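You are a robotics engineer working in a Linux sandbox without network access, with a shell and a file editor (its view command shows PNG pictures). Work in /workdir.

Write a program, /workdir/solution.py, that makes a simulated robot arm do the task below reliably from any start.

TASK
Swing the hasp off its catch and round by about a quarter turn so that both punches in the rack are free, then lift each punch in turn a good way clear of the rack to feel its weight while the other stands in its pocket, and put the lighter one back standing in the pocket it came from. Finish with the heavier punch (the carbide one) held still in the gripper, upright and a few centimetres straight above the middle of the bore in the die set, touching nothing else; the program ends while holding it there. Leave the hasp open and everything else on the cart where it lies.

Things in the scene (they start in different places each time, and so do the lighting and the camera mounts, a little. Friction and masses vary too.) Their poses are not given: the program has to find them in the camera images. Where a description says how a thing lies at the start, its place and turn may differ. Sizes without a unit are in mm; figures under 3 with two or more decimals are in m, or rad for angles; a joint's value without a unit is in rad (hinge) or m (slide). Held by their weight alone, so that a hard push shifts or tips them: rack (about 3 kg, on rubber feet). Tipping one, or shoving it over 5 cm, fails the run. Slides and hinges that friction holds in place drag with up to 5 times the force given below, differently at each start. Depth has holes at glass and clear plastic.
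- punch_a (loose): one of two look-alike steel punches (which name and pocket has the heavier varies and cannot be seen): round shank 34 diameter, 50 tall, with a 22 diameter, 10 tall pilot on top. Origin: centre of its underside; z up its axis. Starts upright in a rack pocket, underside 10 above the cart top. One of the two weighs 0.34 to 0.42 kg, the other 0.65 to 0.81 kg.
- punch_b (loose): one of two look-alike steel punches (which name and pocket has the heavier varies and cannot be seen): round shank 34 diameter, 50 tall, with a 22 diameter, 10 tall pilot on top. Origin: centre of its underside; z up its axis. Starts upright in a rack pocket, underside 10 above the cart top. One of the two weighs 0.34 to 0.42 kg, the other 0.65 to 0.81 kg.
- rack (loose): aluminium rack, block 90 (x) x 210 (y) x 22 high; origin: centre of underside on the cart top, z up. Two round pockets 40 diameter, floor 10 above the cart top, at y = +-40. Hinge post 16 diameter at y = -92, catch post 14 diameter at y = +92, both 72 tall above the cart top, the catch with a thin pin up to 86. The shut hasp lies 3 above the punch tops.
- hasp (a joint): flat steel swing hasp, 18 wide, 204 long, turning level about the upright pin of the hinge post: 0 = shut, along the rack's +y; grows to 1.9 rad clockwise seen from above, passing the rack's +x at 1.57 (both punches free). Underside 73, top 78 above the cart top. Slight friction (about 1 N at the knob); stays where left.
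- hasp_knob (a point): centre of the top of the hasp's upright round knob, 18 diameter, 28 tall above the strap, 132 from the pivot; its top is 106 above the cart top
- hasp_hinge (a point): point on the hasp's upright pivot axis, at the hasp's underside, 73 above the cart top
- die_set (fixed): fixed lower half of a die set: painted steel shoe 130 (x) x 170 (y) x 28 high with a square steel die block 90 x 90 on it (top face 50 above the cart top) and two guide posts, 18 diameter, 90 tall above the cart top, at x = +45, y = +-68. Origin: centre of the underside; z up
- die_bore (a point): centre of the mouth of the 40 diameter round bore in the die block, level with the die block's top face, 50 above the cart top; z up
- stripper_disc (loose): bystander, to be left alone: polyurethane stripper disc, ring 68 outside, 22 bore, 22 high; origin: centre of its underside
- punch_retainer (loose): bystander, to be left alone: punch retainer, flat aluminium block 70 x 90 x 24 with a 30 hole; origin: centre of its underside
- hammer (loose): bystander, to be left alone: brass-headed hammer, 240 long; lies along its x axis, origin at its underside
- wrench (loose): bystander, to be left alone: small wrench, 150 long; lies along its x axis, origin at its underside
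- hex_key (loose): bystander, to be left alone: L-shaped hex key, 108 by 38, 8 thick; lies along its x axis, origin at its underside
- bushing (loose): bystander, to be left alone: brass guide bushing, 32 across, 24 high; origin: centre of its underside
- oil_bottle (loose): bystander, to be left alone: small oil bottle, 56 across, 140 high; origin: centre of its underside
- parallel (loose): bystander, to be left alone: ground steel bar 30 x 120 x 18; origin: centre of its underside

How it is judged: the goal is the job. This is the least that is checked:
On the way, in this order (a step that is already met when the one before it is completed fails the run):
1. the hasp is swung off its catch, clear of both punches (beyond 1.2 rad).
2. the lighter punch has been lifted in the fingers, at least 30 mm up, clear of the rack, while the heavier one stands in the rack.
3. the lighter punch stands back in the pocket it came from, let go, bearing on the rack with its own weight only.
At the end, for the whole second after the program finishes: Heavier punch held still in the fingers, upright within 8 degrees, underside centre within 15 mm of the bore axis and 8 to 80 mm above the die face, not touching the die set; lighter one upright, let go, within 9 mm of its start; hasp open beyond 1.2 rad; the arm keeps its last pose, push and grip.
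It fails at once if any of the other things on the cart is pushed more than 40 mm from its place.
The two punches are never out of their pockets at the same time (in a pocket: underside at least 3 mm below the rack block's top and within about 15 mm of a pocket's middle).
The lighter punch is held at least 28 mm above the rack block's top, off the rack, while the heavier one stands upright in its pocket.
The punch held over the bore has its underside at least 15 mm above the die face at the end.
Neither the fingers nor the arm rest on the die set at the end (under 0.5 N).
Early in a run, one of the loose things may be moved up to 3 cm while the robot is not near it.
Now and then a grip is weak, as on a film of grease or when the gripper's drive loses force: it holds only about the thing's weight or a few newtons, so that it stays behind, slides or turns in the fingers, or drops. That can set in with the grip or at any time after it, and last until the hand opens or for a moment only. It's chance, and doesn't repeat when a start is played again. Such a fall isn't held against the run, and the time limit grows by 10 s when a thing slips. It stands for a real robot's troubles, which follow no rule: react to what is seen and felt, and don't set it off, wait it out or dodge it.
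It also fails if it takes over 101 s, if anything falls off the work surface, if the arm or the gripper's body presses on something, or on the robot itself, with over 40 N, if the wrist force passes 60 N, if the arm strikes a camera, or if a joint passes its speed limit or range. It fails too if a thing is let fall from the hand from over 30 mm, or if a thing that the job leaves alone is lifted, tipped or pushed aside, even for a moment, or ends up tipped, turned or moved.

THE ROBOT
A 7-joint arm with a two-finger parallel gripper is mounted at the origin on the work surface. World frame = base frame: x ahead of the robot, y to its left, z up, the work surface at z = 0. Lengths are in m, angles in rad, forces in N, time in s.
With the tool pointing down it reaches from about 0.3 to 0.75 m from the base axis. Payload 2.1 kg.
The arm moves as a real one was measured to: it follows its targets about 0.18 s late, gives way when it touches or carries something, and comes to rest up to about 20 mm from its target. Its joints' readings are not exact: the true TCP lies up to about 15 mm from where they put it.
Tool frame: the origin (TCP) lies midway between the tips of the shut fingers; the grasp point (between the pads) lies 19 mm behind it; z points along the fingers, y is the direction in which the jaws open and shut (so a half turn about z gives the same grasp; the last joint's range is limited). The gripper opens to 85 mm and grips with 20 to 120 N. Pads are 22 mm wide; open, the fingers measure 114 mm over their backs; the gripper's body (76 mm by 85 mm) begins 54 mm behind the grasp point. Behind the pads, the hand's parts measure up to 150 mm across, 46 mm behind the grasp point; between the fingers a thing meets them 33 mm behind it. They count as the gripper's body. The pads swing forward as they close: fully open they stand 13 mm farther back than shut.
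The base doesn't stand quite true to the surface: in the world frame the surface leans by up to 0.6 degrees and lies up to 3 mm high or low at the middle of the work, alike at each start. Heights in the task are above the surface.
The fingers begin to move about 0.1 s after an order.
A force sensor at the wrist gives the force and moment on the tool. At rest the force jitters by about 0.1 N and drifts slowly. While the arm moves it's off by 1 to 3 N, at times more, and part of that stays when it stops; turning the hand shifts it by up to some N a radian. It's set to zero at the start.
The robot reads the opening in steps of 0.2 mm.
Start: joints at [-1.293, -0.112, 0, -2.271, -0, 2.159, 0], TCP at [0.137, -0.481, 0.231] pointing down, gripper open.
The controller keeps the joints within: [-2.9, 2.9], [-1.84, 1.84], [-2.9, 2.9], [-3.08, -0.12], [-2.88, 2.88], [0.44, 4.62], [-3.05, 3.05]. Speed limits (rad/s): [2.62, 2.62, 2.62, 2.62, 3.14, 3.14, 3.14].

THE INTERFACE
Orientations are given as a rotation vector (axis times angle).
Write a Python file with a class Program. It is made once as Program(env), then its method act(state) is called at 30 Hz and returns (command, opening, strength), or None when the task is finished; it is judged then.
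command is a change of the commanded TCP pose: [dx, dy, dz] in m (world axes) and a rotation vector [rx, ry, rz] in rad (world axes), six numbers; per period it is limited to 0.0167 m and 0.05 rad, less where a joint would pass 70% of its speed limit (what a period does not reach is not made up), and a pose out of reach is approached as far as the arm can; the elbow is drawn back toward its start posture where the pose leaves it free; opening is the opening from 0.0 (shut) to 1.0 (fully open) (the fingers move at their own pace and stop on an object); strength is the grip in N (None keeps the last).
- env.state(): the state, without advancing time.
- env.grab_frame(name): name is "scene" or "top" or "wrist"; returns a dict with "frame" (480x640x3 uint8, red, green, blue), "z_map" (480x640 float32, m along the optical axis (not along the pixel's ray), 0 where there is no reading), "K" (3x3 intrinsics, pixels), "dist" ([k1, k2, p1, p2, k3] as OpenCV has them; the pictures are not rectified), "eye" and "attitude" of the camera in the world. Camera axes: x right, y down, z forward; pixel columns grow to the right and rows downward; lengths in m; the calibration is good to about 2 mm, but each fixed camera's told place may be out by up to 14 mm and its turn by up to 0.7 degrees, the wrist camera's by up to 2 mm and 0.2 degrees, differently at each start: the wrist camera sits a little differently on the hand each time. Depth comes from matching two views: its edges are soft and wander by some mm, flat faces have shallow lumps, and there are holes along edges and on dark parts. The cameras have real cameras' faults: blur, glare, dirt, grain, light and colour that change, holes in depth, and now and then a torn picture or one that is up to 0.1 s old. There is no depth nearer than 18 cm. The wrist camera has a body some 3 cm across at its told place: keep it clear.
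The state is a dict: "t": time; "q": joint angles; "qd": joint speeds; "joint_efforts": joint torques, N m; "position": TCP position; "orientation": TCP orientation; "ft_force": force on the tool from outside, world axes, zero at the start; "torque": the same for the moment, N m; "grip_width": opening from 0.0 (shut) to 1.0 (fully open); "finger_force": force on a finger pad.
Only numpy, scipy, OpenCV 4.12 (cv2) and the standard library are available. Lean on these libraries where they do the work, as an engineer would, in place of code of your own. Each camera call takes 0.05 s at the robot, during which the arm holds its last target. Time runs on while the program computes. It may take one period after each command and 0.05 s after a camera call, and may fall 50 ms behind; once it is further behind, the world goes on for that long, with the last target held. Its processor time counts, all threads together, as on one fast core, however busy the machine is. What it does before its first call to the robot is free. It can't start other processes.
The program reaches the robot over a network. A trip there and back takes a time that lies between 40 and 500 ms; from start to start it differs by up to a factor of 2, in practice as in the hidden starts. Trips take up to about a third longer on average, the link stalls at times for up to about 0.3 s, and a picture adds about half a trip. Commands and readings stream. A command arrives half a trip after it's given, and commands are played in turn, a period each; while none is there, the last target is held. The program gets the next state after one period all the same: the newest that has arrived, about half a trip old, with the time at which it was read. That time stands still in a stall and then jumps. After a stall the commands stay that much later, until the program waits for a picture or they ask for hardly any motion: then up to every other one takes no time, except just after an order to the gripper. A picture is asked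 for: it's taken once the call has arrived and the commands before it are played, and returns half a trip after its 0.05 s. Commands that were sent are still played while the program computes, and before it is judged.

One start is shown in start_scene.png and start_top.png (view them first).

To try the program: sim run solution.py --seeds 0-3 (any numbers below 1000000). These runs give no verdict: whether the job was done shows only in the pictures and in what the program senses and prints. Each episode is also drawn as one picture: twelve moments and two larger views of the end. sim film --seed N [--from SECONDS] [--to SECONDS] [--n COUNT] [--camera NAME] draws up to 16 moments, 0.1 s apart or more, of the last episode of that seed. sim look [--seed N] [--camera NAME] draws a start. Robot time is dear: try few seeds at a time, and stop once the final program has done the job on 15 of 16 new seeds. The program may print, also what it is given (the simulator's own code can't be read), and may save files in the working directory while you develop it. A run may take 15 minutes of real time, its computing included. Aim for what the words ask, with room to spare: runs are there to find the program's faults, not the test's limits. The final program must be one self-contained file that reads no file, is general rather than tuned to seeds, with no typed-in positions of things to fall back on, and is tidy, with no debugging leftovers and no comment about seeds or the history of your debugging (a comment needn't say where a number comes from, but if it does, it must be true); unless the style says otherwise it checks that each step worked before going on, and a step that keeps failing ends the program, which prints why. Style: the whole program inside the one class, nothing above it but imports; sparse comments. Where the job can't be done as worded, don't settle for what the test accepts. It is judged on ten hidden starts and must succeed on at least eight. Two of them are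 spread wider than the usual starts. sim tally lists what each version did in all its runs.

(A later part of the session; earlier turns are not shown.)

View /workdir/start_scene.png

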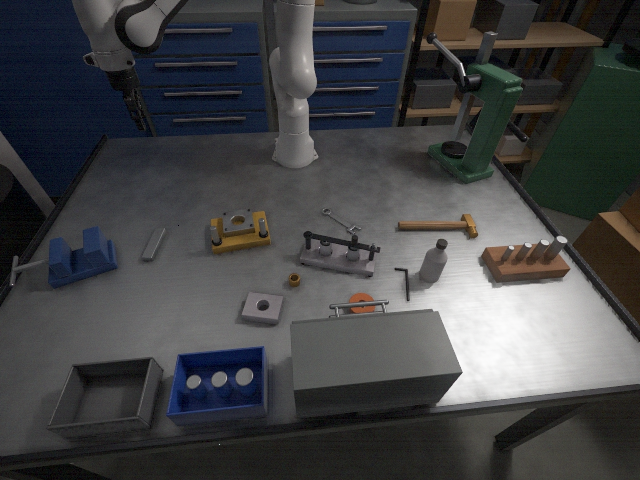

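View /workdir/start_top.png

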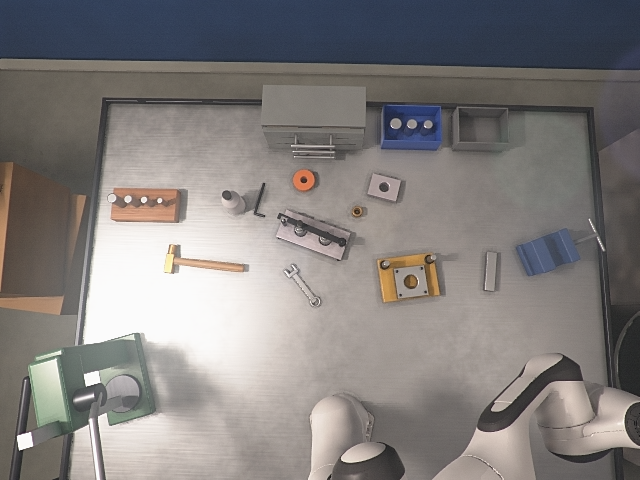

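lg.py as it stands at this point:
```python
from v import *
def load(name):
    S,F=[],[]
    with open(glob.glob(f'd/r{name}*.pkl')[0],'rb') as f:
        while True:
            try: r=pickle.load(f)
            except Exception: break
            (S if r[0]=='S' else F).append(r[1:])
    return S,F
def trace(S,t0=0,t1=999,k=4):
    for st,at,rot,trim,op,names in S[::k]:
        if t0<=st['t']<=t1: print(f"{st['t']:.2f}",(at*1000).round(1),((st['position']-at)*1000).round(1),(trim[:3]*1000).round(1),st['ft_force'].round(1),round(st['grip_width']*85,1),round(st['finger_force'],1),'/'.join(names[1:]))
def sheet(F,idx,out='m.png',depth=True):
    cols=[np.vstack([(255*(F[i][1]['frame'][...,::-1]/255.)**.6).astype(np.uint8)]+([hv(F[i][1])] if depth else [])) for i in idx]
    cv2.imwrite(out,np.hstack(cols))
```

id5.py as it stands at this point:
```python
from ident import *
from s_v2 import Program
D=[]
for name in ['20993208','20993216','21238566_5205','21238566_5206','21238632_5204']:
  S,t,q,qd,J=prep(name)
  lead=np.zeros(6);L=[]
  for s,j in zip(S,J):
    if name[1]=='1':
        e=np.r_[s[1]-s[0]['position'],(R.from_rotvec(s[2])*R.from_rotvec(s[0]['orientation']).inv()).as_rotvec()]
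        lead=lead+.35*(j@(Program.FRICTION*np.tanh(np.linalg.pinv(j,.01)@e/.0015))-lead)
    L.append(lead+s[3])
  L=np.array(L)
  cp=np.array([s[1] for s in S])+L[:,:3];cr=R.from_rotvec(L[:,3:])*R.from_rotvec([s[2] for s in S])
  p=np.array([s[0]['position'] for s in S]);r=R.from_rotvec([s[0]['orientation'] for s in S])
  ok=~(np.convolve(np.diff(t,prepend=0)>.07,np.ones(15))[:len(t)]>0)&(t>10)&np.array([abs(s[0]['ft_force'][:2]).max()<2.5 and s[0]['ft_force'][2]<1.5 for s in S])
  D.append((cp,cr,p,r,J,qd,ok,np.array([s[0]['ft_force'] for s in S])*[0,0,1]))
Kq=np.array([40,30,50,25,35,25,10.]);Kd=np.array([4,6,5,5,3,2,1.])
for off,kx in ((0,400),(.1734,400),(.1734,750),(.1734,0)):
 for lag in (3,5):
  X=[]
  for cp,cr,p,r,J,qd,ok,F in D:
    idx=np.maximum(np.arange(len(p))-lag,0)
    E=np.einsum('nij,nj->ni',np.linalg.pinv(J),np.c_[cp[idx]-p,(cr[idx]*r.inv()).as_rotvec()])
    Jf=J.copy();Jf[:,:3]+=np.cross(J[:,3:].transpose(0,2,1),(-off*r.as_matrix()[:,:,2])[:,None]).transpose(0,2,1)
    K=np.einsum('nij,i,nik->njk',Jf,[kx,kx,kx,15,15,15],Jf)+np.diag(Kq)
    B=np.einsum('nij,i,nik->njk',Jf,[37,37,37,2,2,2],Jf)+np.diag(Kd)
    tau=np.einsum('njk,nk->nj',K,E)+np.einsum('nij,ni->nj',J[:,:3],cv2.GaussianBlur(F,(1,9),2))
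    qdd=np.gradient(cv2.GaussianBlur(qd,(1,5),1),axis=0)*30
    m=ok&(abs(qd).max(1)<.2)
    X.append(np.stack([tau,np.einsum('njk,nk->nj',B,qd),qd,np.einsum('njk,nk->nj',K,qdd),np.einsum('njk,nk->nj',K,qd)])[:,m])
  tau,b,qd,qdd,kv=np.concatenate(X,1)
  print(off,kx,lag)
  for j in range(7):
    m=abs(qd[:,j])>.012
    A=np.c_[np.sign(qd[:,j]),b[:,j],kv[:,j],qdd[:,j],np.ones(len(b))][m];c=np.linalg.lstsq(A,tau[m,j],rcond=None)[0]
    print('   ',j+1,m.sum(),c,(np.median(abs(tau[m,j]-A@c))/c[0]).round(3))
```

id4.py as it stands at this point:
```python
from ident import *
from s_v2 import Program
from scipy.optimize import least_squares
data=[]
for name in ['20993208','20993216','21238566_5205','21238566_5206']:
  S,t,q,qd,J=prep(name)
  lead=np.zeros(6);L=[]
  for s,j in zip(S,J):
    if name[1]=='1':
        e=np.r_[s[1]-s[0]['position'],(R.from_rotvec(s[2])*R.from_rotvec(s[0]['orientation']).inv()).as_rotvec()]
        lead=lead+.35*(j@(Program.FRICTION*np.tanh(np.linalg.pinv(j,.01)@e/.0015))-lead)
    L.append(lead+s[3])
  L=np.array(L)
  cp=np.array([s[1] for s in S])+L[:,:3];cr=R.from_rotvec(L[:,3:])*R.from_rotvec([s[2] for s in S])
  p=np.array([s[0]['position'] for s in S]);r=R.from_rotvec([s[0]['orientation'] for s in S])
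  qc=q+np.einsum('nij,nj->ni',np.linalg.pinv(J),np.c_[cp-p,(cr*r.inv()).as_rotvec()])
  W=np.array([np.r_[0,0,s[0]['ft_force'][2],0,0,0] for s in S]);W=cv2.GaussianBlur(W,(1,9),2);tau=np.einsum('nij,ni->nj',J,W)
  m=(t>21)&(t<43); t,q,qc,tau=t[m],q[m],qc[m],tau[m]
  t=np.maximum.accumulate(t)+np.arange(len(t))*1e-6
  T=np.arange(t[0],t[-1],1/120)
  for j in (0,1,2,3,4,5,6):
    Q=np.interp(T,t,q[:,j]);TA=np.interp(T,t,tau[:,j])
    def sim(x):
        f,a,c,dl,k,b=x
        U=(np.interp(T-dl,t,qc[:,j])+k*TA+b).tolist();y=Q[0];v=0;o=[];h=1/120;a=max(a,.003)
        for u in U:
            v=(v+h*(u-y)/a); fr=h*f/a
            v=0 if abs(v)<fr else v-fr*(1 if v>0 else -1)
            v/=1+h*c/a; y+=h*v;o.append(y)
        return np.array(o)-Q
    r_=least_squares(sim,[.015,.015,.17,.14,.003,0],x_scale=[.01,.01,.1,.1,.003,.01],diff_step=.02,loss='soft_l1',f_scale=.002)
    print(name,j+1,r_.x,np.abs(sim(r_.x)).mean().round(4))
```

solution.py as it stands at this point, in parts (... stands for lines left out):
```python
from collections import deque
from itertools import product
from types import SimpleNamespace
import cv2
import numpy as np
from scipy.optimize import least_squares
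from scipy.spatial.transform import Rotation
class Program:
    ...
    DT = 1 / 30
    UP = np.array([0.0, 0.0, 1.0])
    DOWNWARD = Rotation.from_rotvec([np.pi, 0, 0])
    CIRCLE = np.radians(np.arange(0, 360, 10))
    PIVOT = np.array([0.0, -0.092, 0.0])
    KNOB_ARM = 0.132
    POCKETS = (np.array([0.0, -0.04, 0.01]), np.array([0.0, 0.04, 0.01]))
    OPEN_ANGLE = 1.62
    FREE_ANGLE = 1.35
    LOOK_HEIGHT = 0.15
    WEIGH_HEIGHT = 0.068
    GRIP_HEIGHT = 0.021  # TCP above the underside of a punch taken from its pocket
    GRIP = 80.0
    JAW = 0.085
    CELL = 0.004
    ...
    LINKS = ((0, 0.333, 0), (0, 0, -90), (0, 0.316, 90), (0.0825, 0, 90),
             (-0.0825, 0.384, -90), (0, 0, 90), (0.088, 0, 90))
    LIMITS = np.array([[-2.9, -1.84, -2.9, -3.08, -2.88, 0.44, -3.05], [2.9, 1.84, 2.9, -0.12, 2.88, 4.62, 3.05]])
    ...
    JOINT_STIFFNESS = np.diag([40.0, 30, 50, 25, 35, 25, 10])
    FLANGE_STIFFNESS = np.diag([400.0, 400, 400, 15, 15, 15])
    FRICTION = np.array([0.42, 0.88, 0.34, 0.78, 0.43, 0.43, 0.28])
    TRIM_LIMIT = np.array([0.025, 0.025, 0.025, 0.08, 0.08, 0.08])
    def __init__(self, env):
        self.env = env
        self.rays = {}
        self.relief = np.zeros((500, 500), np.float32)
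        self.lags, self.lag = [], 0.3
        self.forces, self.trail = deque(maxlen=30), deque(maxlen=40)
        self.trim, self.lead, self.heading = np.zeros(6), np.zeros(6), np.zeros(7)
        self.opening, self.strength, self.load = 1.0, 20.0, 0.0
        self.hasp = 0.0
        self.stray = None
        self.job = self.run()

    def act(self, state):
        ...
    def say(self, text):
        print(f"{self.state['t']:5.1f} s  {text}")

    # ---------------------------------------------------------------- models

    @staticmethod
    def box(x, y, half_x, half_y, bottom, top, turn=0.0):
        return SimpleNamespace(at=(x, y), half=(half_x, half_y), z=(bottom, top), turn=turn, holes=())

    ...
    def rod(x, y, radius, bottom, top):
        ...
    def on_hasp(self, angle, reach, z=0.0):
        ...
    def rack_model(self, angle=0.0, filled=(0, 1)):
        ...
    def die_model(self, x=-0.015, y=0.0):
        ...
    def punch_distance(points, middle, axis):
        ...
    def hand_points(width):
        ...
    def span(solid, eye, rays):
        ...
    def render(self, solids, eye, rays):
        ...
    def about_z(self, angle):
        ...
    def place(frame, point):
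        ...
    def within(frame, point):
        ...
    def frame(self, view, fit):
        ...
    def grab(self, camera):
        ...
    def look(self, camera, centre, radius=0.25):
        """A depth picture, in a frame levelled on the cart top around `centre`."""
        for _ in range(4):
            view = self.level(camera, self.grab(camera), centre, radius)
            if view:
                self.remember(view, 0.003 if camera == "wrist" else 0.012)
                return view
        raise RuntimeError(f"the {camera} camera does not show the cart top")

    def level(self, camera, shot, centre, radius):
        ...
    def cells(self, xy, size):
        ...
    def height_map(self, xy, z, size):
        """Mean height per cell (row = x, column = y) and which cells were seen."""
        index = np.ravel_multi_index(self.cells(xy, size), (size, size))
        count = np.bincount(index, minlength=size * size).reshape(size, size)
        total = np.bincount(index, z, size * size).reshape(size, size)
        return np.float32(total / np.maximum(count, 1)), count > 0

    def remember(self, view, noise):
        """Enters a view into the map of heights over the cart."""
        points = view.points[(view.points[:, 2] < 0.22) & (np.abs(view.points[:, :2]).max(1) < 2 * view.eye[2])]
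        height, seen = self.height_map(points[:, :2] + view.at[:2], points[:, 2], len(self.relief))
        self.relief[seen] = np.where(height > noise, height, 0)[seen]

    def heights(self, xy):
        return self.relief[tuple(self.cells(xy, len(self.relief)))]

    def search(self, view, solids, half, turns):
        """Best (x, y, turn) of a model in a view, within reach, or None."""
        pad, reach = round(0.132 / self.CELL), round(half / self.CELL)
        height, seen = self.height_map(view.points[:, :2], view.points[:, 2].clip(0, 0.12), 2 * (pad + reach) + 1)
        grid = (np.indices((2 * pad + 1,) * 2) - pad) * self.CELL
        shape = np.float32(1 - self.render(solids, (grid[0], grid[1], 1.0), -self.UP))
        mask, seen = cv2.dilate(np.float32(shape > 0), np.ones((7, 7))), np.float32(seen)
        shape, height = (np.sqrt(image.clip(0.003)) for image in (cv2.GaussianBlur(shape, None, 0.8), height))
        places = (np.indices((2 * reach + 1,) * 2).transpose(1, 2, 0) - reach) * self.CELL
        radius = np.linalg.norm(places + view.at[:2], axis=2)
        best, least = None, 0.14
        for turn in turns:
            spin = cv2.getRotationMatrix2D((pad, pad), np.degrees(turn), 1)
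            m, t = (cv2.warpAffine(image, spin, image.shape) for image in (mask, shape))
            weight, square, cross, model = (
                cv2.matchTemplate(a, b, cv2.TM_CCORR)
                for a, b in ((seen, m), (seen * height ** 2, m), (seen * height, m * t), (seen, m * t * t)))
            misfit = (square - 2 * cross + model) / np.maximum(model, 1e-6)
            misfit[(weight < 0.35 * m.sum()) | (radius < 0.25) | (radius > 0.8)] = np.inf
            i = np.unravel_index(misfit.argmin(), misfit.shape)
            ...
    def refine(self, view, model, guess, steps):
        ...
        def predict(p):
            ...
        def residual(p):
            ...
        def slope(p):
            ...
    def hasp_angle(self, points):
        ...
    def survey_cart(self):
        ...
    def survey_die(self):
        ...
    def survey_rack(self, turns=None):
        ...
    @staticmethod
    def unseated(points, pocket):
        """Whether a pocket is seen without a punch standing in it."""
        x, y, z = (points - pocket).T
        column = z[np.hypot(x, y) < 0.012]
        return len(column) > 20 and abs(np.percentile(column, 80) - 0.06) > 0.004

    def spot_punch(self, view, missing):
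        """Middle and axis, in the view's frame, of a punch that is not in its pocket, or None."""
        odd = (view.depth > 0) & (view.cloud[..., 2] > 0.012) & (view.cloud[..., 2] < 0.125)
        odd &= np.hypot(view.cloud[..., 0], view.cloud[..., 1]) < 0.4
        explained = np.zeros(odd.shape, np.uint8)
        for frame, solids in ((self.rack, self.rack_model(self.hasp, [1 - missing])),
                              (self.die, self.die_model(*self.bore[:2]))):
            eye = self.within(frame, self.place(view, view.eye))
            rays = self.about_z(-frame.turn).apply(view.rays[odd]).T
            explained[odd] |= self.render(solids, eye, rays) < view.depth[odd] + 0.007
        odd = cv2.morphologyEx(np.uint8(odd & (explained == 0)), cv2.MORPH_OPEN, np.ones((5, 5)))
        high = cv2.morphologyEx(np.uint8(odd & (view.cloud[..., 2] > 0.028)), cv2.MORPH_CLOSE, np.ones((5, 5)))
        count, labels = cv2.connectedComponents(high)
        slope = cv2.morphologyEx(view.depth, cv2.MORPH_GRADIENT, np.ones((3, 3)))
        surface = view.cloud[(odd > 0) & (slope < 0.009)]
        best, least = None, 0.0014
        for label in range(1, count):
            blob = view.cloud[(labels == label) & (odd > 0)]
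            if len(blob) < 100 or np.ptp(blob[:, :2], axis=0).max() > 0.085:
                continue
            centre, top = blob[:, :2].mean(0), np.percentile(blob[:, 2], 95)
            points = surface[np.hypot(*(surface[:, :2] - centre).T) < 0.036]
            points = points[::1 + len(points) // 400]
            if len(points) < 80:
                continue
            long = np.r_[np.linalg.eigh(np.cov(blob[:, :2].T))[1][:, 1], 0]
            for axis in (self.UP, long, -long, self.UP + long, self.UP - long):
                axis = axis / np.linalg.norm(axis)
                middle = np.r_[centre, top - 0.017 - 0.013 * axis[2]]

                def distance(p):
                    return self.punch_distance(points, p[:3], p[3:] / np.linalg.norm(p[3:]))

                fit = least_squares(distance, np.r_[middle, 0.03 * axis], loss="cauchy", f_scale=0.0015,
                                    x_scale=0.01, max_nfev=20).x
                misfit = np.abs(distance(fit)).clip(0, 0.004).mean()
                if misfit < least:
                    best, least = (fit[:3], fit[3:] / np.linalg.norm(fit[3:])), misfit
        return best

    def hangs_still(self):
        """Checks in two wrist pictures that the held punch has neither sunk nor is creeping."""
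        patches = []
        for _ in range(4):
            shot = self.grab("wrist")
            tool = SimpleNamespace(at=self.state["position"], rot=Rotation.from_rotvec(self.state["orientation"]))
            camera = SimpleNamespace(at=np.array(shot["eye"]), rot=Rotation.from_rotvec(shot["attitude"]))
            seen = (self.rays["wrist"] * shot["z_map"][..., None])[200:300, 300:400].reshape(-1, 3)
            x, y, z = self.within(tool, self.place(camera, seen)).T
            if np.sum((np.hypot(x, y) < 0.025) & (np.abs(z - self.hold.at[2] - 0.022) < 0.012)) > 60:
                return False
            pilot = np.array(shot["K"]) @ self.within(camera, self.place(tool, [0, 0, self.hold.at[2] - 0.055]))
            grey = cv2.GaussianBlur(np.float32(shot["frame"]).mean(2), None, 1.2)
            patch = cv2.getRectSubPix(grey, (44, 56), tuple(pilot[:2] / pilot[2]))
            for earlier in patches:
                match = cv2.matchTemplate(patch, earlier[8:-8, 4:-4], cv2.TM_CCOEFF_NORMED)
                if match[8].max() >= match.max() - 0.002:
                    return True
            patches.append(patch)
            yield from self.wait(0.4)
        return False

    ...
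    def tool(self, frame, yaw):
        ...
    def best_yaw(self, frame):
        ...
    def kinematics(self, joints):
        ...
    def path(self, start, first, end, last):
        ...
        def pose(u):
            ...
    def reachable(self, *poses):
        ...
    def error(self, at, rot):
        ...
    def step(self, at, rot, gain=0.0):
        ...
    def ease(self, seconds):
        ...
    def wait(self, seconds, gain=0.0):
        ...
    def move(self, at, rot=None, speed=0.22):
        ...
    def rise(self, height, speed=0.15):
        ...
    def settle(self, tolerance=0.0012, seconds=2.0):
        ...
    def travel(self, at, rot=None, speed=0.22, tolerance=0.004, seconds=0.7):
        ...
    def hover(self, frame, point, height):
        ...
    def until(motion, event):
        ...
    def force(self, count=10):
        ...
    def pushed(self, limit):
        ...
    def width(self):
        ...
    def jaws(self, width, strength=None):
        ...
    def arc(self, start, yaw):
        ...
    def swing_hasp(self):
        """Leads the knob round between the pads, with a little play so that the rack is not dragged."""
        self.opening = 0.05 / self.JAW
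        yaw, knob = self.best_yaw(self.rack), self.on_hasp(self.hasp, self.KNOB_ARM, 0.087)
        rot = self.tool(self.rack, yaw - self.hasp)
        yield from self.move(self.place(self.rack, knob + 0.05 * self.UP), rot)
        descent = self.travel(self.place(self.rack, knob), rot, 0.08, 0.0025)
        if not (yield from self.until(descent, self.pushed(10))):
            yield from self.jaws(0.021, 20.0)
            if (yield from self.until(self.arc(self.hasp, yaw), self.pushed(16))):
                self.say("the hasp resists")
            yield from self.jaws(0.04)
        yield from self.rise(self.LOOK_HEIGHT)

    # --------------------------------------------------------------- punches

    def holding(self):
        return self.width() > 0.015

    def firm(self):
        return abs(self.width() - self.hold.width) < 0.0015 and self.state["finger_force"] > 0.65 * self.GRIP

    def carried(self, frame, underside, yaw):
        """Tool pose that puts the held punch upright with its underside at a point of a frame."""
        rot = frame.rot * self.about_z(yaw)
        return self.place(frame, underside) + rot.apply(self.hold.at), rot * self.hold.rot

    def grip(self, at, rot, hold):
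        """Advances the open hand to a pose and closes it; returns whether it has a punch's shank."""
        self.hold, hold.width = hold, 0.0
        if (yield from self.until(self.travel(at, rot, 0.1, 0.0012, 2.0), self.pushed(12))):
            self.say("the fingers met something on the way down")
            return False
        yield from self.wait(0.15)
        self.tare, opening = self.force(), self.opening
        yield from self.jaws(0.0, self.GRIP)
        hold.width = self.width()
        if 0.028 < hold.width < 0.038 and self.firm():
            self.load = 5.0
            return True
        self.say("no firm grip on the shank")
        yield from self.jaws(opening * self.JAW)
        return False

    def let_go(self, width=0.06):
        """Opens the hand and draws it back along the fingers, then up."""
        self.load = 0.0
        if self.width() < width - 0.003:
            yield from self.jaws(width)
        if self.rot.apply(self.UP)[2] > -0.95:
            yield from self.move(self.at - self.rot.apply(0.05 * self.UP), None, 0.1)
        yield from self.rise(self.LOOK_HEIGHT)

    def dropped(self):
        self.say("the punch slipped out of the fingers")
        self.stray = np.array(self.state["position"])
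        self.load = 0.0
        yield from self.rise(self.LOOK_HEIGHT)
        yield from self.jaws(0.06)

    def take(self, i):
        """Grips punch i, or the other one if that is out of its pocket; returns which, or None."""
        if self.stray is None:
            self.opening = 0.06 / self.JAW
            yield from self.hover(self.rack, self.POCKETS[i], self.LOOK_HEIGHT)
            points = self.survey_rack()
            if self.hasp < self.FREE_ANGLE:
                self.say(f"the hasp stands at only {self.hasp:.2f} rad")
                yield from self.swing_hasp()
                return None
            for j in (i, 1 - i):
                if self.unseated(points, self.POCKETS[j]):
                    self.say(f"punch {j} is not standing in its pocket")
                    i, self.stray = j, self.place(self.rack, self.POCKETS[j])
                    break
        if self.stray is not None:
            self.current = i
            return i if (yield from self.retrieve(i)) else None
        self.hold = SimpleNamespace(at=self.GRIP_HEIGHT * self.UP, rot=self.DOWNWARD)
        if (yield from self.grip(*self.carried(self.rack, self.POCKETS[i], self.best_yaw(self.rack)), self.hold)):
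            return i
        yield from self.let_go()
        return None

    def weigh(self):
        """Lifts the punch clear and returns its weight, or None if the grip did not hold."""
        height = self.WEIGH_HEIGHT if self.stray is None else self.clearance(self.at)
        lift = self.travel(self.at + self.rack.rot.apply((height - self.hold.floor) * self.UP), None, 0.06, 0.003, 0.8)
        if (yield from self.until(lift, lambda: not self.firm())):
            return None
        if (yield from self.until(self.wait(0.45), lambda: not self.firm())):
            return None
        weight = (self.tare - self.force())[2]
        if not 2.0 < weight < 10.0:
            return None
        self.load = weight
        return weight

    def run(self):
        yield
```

```bash
cd /workdir; python3 - <<'E'
s=open('solution.py').read()
s=s[:s.index("    def holding(self):")]
s=s.replace("""        self.relief = np.zeros((500, 500), np.float32)
""","""        self.relief, self.inspected = np.zeros((500, 500), np.float32), np.zeros((500, 500), np.uint8)
""").replace("""        self.stray = None
        self.job""","""        self.punch = 0  # the one in hand or next to be taken, named after its pocket
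        self.stray = None  # roughly where it is, when it is not at its pocket
        self.setbacks = 0
        self.job""")
s=s.replace("""        print(f"{self.state['t']:5.1f} s  {text}")
""","""        print(f"{self.state['t']:5.1f} s  {text}")

    def setback(self, reason):
        self.setbacks += 1
        if self.setbacks > 7:
            raise RuntimeError(f"too many setbacks, the last: {reason}")
        self.say(reason)
""")
s=s.replace("""self.remember(view, 0.003 if camera == "wrist" else 0.012)""","""self.remember(view, camera == "wrist")""")
s=s.replace("def remember(self, view, noise):","def remember(self, view, close):")
s=s.replace("""        self.relief[seen] = np.where(height > noise, height, 0)[seen]
""","""        self.relief[seen] = np.where(height > (0.003 if close else 0.012), height, 0)[seen]
        self.inspected |= seen & close
        self.floor = view
""")
s=s.replace("""        return self.relief[tuple(self.cells(xy, len(self.relief)))]
""","""        return self.relief[tuple(self.cells(xy, len(self.relief)))]

    def clearance(self, goal):
        \"\"\"Height at which a thing passes over all that stands between the hand and a goal.\"\"\"
        pose, _ = self.path(self.at, self.rot, goal, self.rot)
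        around = (np.indices((27, 27)).reshape(2, -1).T - 13) * self.CELL
        return 0.025 + max(0.05, *(self.heights(pose(u)[0][:2] + around).max() for u in np.linspace(0, 1, 14)))

    def hand_fits(self, at, rot, width):
        points = self.within(self.floor, rot.apply(self.hand_points(width)) + at)
        return (points[:, 2] > self.heights(points[:, :2] + self.floor.at[:2]) + 0.004).all()

    def free_spots(self):
        \"\"\"Points of bare cart top within easy reach, in the frame of the last view, nearest first.\"\"\"
        bare = cv2.morphologyEx(self.inspected, cv2.MORPH_CLOSE, np.ones((7, 7)))
        bare &= cv2.medianBlur(self.relief, 3) == 0
        room = cv2.distanceTransform(bare, cv2.DIST_L2, 5)[::5, ::5] * self.CELL
        spots = (np.argwhere(room > 0.055) * 5 - len(bare) // 2) * self.CELL
        spots = spots[(np.abs(np.hypot(*spots.T) - 0.5) < 0.14) & (spots[:, 0] > 0.2)]
        spots = spots[np.argsort(np.hypot(*(spots - self.at[:2]).T))] - self.floor.at[:2]
        return np.c_[spots, np.zeros(len(spots))]
""")
s=s.replace("def spot_punch(self, view, missing):","def spot_punch(self, view):").replace("[1 - missing]","[1 - self.punch]")
s=s.replace("""[200:300, 300:400].reshape(-1, 3)""","""[::2, ::2].reshape(-1, 3)""").replace("< 0.012)) > 60:","< 0.012)) > 20:").replace("match.max() - 0.002","match.max() - 0.02")
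s=s.replace('''self.say("the hasp resists")''','''self.say("the hasp resists going further")''')
s+='''    def holding(self):
        return self.width() > 0.015

    def firm(self):
        return abs(self.width() - self.gripped) < 0.0015 and self.state["finger_force"] > 0.65 * self.GRIP

    def carried(self, frame, underside, yaw):
        """Tool pose that puts the held punch upright with its underside at a point of a frame."""
        rot = frame.rot * self.about_z(yaw)
        return self.place(frame, underside) + rot.apply(self.hold.at), rot * self.hold.rot

    def grip(self, at, rot):
        """Advances the open hand to a pose and closes it; returns whether it has a punch's shank."""
        span = self.opening * self.JAW
        if (yield from self.until(self.travel(at, rot, 0.1, 0.0012, 2.0), self.pushed(12))):
            self.setback("the fingers met something on the way to the punch")
        else:
            yield from self.wait(0.15)
            self.tare = self.force()
            yield from self.jaws(0.0, self.GRIP)
            self.gripped = self.width()
            if 0.028 < self.gripped < 0.038 and self.firm():
                self.load = 5.0
                return True
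            self.setback("no firm grip on the shank")
        yield from self.let_go(span)
        return False

    def let_go(self, width=0.06):
        """Opens the hand and draws it back along the fingers, then up."""
        self.load = 0.0
        if self.width() < width - 0.003:
            yield from self.jaws(width)
        if self.rot.apply(self.UP)[2] > -0.95:
            yield from self.move(self.at - self.rot.apply(0.06 * self.UP), None, 0.1)
        yield from self.rise(self.LOOK_HEIGHT)

    def lost(self, note_place):
        self.setback("the punch slipped out of the fingers")
        if note_place:
            self.stray = np.array(self.state["position"])
        self.load = 0.0
        yield from self.rise(self.LOOK_HEIGHT)
        yield from self.jaws(0.06)

    def take(self):
        """Grips the punch whose turn it is, or first the other if that is out of its pocket."""
        if self.stray is None:
            self.opening = 0.06 / self.JAW
            yield from self.hover(self.rack, self.POCKETS[self.punch], self.LOOK_HEIGHT)
            points = self.survey_rack()
            if self.hasp < self.FREE_ANGLE:
                self.setback(f"the hasp stands at only {self.hasp:.2f} rad")
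                yield from self.swing_hasp()
                return False
            for i in (self.punch, 1 - self.punch):
                if self.stray is None and self.unseated(points, self.POCKETS[i]):
                    self.say(f"punch {i} is not standing in its pocket")
                    self.punch, self.stray = i, self.place(self.rack, self.POCKETS[i])
        if self.stray is not None:
            return (yield from self.retrieve())
        self.hold = SimpleNamespace(at=self.GRIP_HEIGHT * self.UP, rot=self.DOWNWARD, slant=0)
        return (yield from self.grip(*self.carried(self.rack, self.POCKETS[self.punch], self.best_yaw(self.rack))))

    def weigh(self):
        """Lifts the punch clear and returns its weight, or None if the grip did not hold."""
        height = self.WEIGH_HEIGHT if self.stray is None else self.clearance(self.at)

        def lift():
            yield from self.rise(height + self.hold.at[2], 0.06)
            yield from self.settle(0.003, 0.6)
            yield from self.wait(0.4)

        if not (yield from self.until(lift(), lambda: not self.firm())):
            weight = (self.tare - self.force())[2]
            if 2.0 < weight < 10.0:
                self.load = weight
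                self.say(f"punch {self.punch} weighs {weight:.1f} N")
                return weight
        self.setback("the grip did not hold during the lift")
        return None

    def lower(self, frame, spot, yaw, above):
        """Lowers the punch onto a spot until it bears; returns how far short of the spot it stopped."""
        goal, rot = self.carried(frame, spot, yaw)
        up, hanging = frame.rot.apply(self.UP), self.force()[2]

        def stopped(limit):
            return self.force(3)[2] - hanging > limit or not self.holding()

        approach = self.travel(goal + above * up, rot, 0.06 if self.firm() else 0.04, 0.0012, 2.0)
        yield from self.until(approach, lambda: stopped(5.0))
        while (self.at - goal) @ up > -0.008:
            if stopped(2.5):
                yield from self.wait(self.lag)
                if stopped(2.0):
                    break
            yield self.step(self.at - 0.02 * self.DT * up, rot, np.array([0.25, 0.25, 0, 0.25, 0.25, 0.25]))
        else:
            yield from self.wait(self.lag)
        gap = (self.state["position"] - goal) @ up
        self.at = self.at + max(gap - 0.003 - (self.at - goal) @ up, 0) * up
        return gap

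    def carry(self, frame, spot, yaw, margin=0.0):
        """Takes the punch over everything in the way to straight above a spot."""
        height = self.clearance(self.place(frame, spot)) + margin
        yield from self.rise(height + self.hold.at[2], 0.1)
        yield from self.move(*self.carried(frame, [spot[0], spot[1], height], yaw))

    def put_back(self):
        """Stands the punch in its pocket; returns False if it turns out to have sunk in the fingers."""
        pocket, yaw = self.POCKETS[self.punch], self.best_yaw(self.rack)
        if self.stray is not None:
            if (yield from self.until(self.carry(self.rack, pocket, yaw), lambda: self.width() < 0.027)):
                yield from self.set_aside()
                return True
            self.stray = None
        for shift in ((0, 0, 0), (0, 0.003, 0), (0, -0.003, 0), (0.003, 0, 0), (-0.003, 0, 0)):
            above = 0.019 if self.firm() else min(0.04, self.within(self.rack, self.at)[2] - pocket[2] - self.hold.at[2])
            gap = yield from self.lower(self.rack, pocket + shift, yaw, above)
            if not self.holding():
                yield from self.lost(False)
                return True
            if not (self.firm() and 0.008 < gap < 0.016):
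                break
            self.say("the punch may be on the pocket's rim")
            yield from self.travel(self.at + 0.009 * self.UP, None, 0.06, 0.003, 0.3)
        yield from self.let_go()
        return gap < 0.012

    def present(self):
        """Holds the punch over the bore; returns whether it hangs there as it should."""
        yaw = self.best_yaw(self.die)

        def route():
            yield from self.carry(self.die, self.bore, yaw)
            yield from self.travel(*self.carried(self.die, self.bore + 0.045 * self.UP, yaw), 0.08, 0.002, 1.5)

        if not (yield from self.until(route(), lambda: self.width() < 0.027)) and self.firm():
            still = yield from self.hangs_still()
            yield from self.wait(0.2)
            if still and self.firm() and abs((self.tare - self.force(6))[2] - self.load) < 3.0:
                return True
        if self.holding():
            self.setback("the punch is not held as it was gripped")
        yield from self.set_aside()
        return False

    # -------------------------------------------------------------- recovery

    def set_aside(self):
        """Stands the punch on a bare spot of the cart, to be gripped afresh."""
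        if self.holding():
            spot, yaw = self.choose_spot()
            sunk = 0.0 if self.hold.slant and self.firm() else 0.035
            route = self.carry(self.floor, spot, yaw, 0.035)
            if not (yield from self.until(route, lambda: not self.holding())):
                yield from self.lower(self.floor, spot, yaw, 0.015 + sunk)
        if not self.holding():
            yield from self.lost(True)
            return
        self.stray = np.array(self.state["position"])
        yield from self.let_go()

    def choose_spot(self):
        lifted = self.at + max(0.14 - self.at[2], 0) * self.UP, self.rot
        for spot in self.free_spots()[:120:4]:
            poses = sorted(((self.carried(self.floor, spot, yaw), yaw) for yaw in self.CIRCLE[::3]),
                           key=lambda option: self.path(*lifted, *option[0])[1])
            for (at, rot), yaw in poses[:8]:
                if self.hand_fits(at, rot, 0.06) and self.reachable(lifted, (at + 0.12 * self.UP, rot), (at, rot)):
                    return spot, yaw
        raise RuntimeError("no bare spot within reach to stand the punch on")

    def find_stray(self):
        rot = self.tool(self.rack, self.best_yaw(self.rack))
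        for shift in (0.07, 0.3, -0.16):
            centre = self.stray + rot.apply([shift, 0, 0])
            centre *= np.clip(np.hypot(*centre[:2]), 0.38, 0.64) / np.hypot(*centre[:2])
            yield from self.travel(np.r_[centre[:2], 0.22], rot)
            for _ in range(2):
                found = self.spot_punch(self.look("wrist", centre - rot.apply([0.07, 0, 0])))
                if found:
                    return found
        raise RuntimeError("the punch that fell is not to be seen")

    def choose_grasp(self, middle, axis):
        """A grasp along the punch's axis if there is room, else one at a slant to it."""
        lean = np.arccos(axis[2])
        stand = Rotation.from_euler("yz", [lean, np.arctan2(axis[1], axis[0])] if lean > 0.1 else [0, 0])
        punch = SimpleNamespace(at=self.place(self.floor, middle - stand.apply(0.03 * self.UP)),
                                rot=self.floor.rot * stand)
        options = [(0, height, 0, spin) for height, spin in product((0.021, 0.03, 0.036), self.CIRCLE[::2])]
        options += product((45, -45, 60, -60), [0.032], (0.009, 0.004), (0, np.pi))
        ranked = []
        for slant, height, depth, spin in options:
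            attitude = Rotation.from_euler("y", slant, degrees=True) * self.DOWNWARD
            self.hold = SimpleNamespace(at=height * self.UP + attitude.apply(depth * self.UP), rot=attitude, slant=slant)
            at, rot = self.carried(punch, np.zeros(3), spin)
            if -rot.apply(self.UP)[2] > (0.62 if slant else 0.8):
                turn = self.path(self.at, self.rot, at, rot)[1]
                ranked.append((abs(slant) / 10 + 100 * (height - depth) + turn, self.hold, at, rot))
        for (_, hold, at, rot), width in product(sorted(ranked, key=lambda option: option[0]), (0.06, 0.046)):
            route = [(at - rot.apply(back * self.UP), rot) for back in (0.12, 0.06, 0.03, 0)]
            if all(self.hand_fits(*pose, width) for pose in route[::-1]) and self.reachable(route[0], route[-1]):
                self.hold, self.opening = hold, width / self.JAW
                return at, rot
        raise RuntimeError("no room for the hand to pick up the punch that fell")

    def retrieve(self):
        """Grips a punch that is out of its pocket; one that has toppled is only stood up again."""
        found = yield from self.find_stray()
        self.stray = self.place(self.floor, found[0])
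        at, rot = self.choose_grasp(*found)
        standoff = at - rot.apply(0.12 * self.UP)
        if standoff[2] < self.clearance(standoff) + 0.02:
            yield from self.move(np.r_[standoff[:2], self.at[2]], rot)
        yield from self.travel(standoff, rot)
        found = self.spot_punch(self.look("wrist", self.stray)) or self.spot_punch(self.look("wrist", self.stray))
        if not found or np.linalg.norm(self.place(self.floor, found[0]) - self.stray) > 0.03:
            self.setback("the punch is not where it was just seen")
            yield from self.rise(self.LOOK_HEIGHT)
            return False
        at, rot = self.choose_grasp(*found)
        if (rot * self.rot.inv()).magnitude() > 0.25:
            yield from self.move(at - rot.apply(0.12 * self.UP), rot)
        if not (yield from self.grip(at, rot)):
            return False
        if self.hold.slant:
            self.say("standing the punch up")
            yield from self.set_aside()
        return not self.hold.slant

    # ------------------------------------------------------------------ task

    def run(self):
        self.at = self.sent_at = np.array(self.state["position"])
        self.rot = self.sent_rot = Rotation.from_rotvec(self.state["orientation"])
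        self.survey_cart()
        yield from self.hover(self.die, [0, 0], 0.19)
        self.survey_die()
        yield from self.hover(self.rack, [0, 0], 0.18)
        self.survey_rack(self.CIRCLE)
        yield from self.swing_hasp()

        weights = {}
        while True:
            if not (yield from self.take()):
                continue
            weight = yield from self.weigh()
            if weight is None:
                yield from self.put_back() if self.stray is None else self.set_aside()
                continue
            weights[self.punch], other = weight, weights.get(1 - self.punch)
            if other is not None and abs(weight - other) < 1.3:
                self.setback("the two weights are too close to tell apart")
                del weights[1 - self.punch]
            elif other is not None and weight > other:
                if (yield from self.present()):
                    self.say("holding the heavier punch over the bore")
                    return
                continue
            if not (yield from self.put_back()):
                self.setback("the punch sank in the fingers, so its lift does not count")
                del weights[self.punch]
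            elif self.stray is None:
                self.punch = 1 - self.punch
'''
open('solution.py','w').write(s)
E
cat > t3.py <<'E'
from lg import *
from solution import Program
import time
class Env:
    def state(s): return s.st
    def grab_frame(s,n): return s.f
for name,idx in (('21238599_5209',6),('21238632_5204',6),('21238632_5204',8),('21238566_5206',6)):
    S,F=load(name);e=Env();P=Program(e)
    def use(i): e.f,e.st=F[i][1],F[i][2];P.state=e.st;P.at=np.array(e.st['position']);P.rot=R.from_rotvec(e.st['orientation'])
    use(0);P.survey_cart();use(1);P.survey_die();use(2);P.survey_rack(P.CIRCLE);P.hasp=1.6
    use(idx);t=time.time();pts=P.survey_rack();print(time.time()-t,[P.unseated(pts,p) for p in P.POCKETS],P.hasp)
    t=time.time();f=P.spot_punch(P.floor);print(f,time.time()-t)
    print('clear',P.clearance(P.die.at),len(P.free_spots()))
    if f:
        t=time.time()
        try:
            at,rot=P.choose_grasp(*f);print(at,rot.apply([0,0,1]),P.hold.slant,P.hold.at,P.opening,time.time()-t)
            t=time.time();print(P.choose_spot(),time.time()-t)
        except RuntimeError as x: print(x)
    im=cv2.applyColorMap(np.uint8(np.clip(np.sqrt(P.relief/.12),0,1)*255),cv2.COLORMAP_TURBO);im[P.inspected==0]//=2
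    for p in P.free_spots(): c=P.cells(p[:2]+P.floor.at[:2],500);im[c[0],c[1]]=255
    cv2.imwrite('m.png',cv2.resize(im[250:,50:450],None,fx=3,fy=3,interpolation=cv2.INTER_NEAREST))
E
OMP_NUM_THREADS=1 python3 t3.py
```

View /workdir/m.png

```text
0.22981548309326172 [np.True_, np.False_] 1.575759720927463
(array([-0.0045, -0.0341,  0.0354]), array([0.9136, 0.1449, 0.3798])) 0.06188702583312988
clear 0.109961614 185
[0.4832 0.1392 0.0386] [-0.3637 -0.0639 -0.9293] -45 [ 0.0028 -0.      0.0292] 0.7058823529411764 0.01213836669921875
(array([-0.088 ,  0.0669,  0.    ]), np.float64(1.0471975511965976)) 0.011133432388305664
0.37529444694519043 [np.True_, np.False_] 1.586416285600066
(array([-0.0024, -0.0293,  0.0359]), array([-0.4676,  0.7941,  0.3883])) 0.1513218879699707
clear 0.11547065 172
[0.5588 0.1858 0.0336] [ 0.2111 -0.3271 -0.9211] -45 [ 0.0064 -0.      0.0256] 0.7058823529411764 0.011553764343261719
(array([-0.121 ,  0.0437,  0.    ]), np.float64(1.5707963267948966)) 0.011370420455932617
0.3293793201446533 [np.True_, np.False_] 1.5769981957037864
(array([-0.0027, -0.03  ,  0.036 ]), array([-0.4731,  0.7908,  0.3884])) 0.06015801429748535
clear 0.11547065 172
[0.5574 0.1868 0.038 ] [ 0.213  -0.3281 -0.9203] -45 [ 0.0028 -0.      0.0292] 0.7058823529411764 0.012044906616210938
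(array([-0.101 , -0.0563,  0.    ]), np.float64(1.5707963267948966)) 0.011258840560913086
0.8164572715759277 [np.False_, np.False_] 1.6098584618846294
(array([ 0.0105, -0.0388,  0.0406]), array([ 0.0027, -0.0207,  0.9998])) 0.10858297348022461
clear 0.1154922 167
[ 0.4867 -0.1637  0.0385] [ 0.0172 -0.0119 -0.9998] 0 [0.    0.    0.021] 0.7058823529411764 0.022272109985351562
(array([-0.1168,  0.0252,  0.    ]), np.float64(1.5707963267948966)) 0.010782480239868164
```

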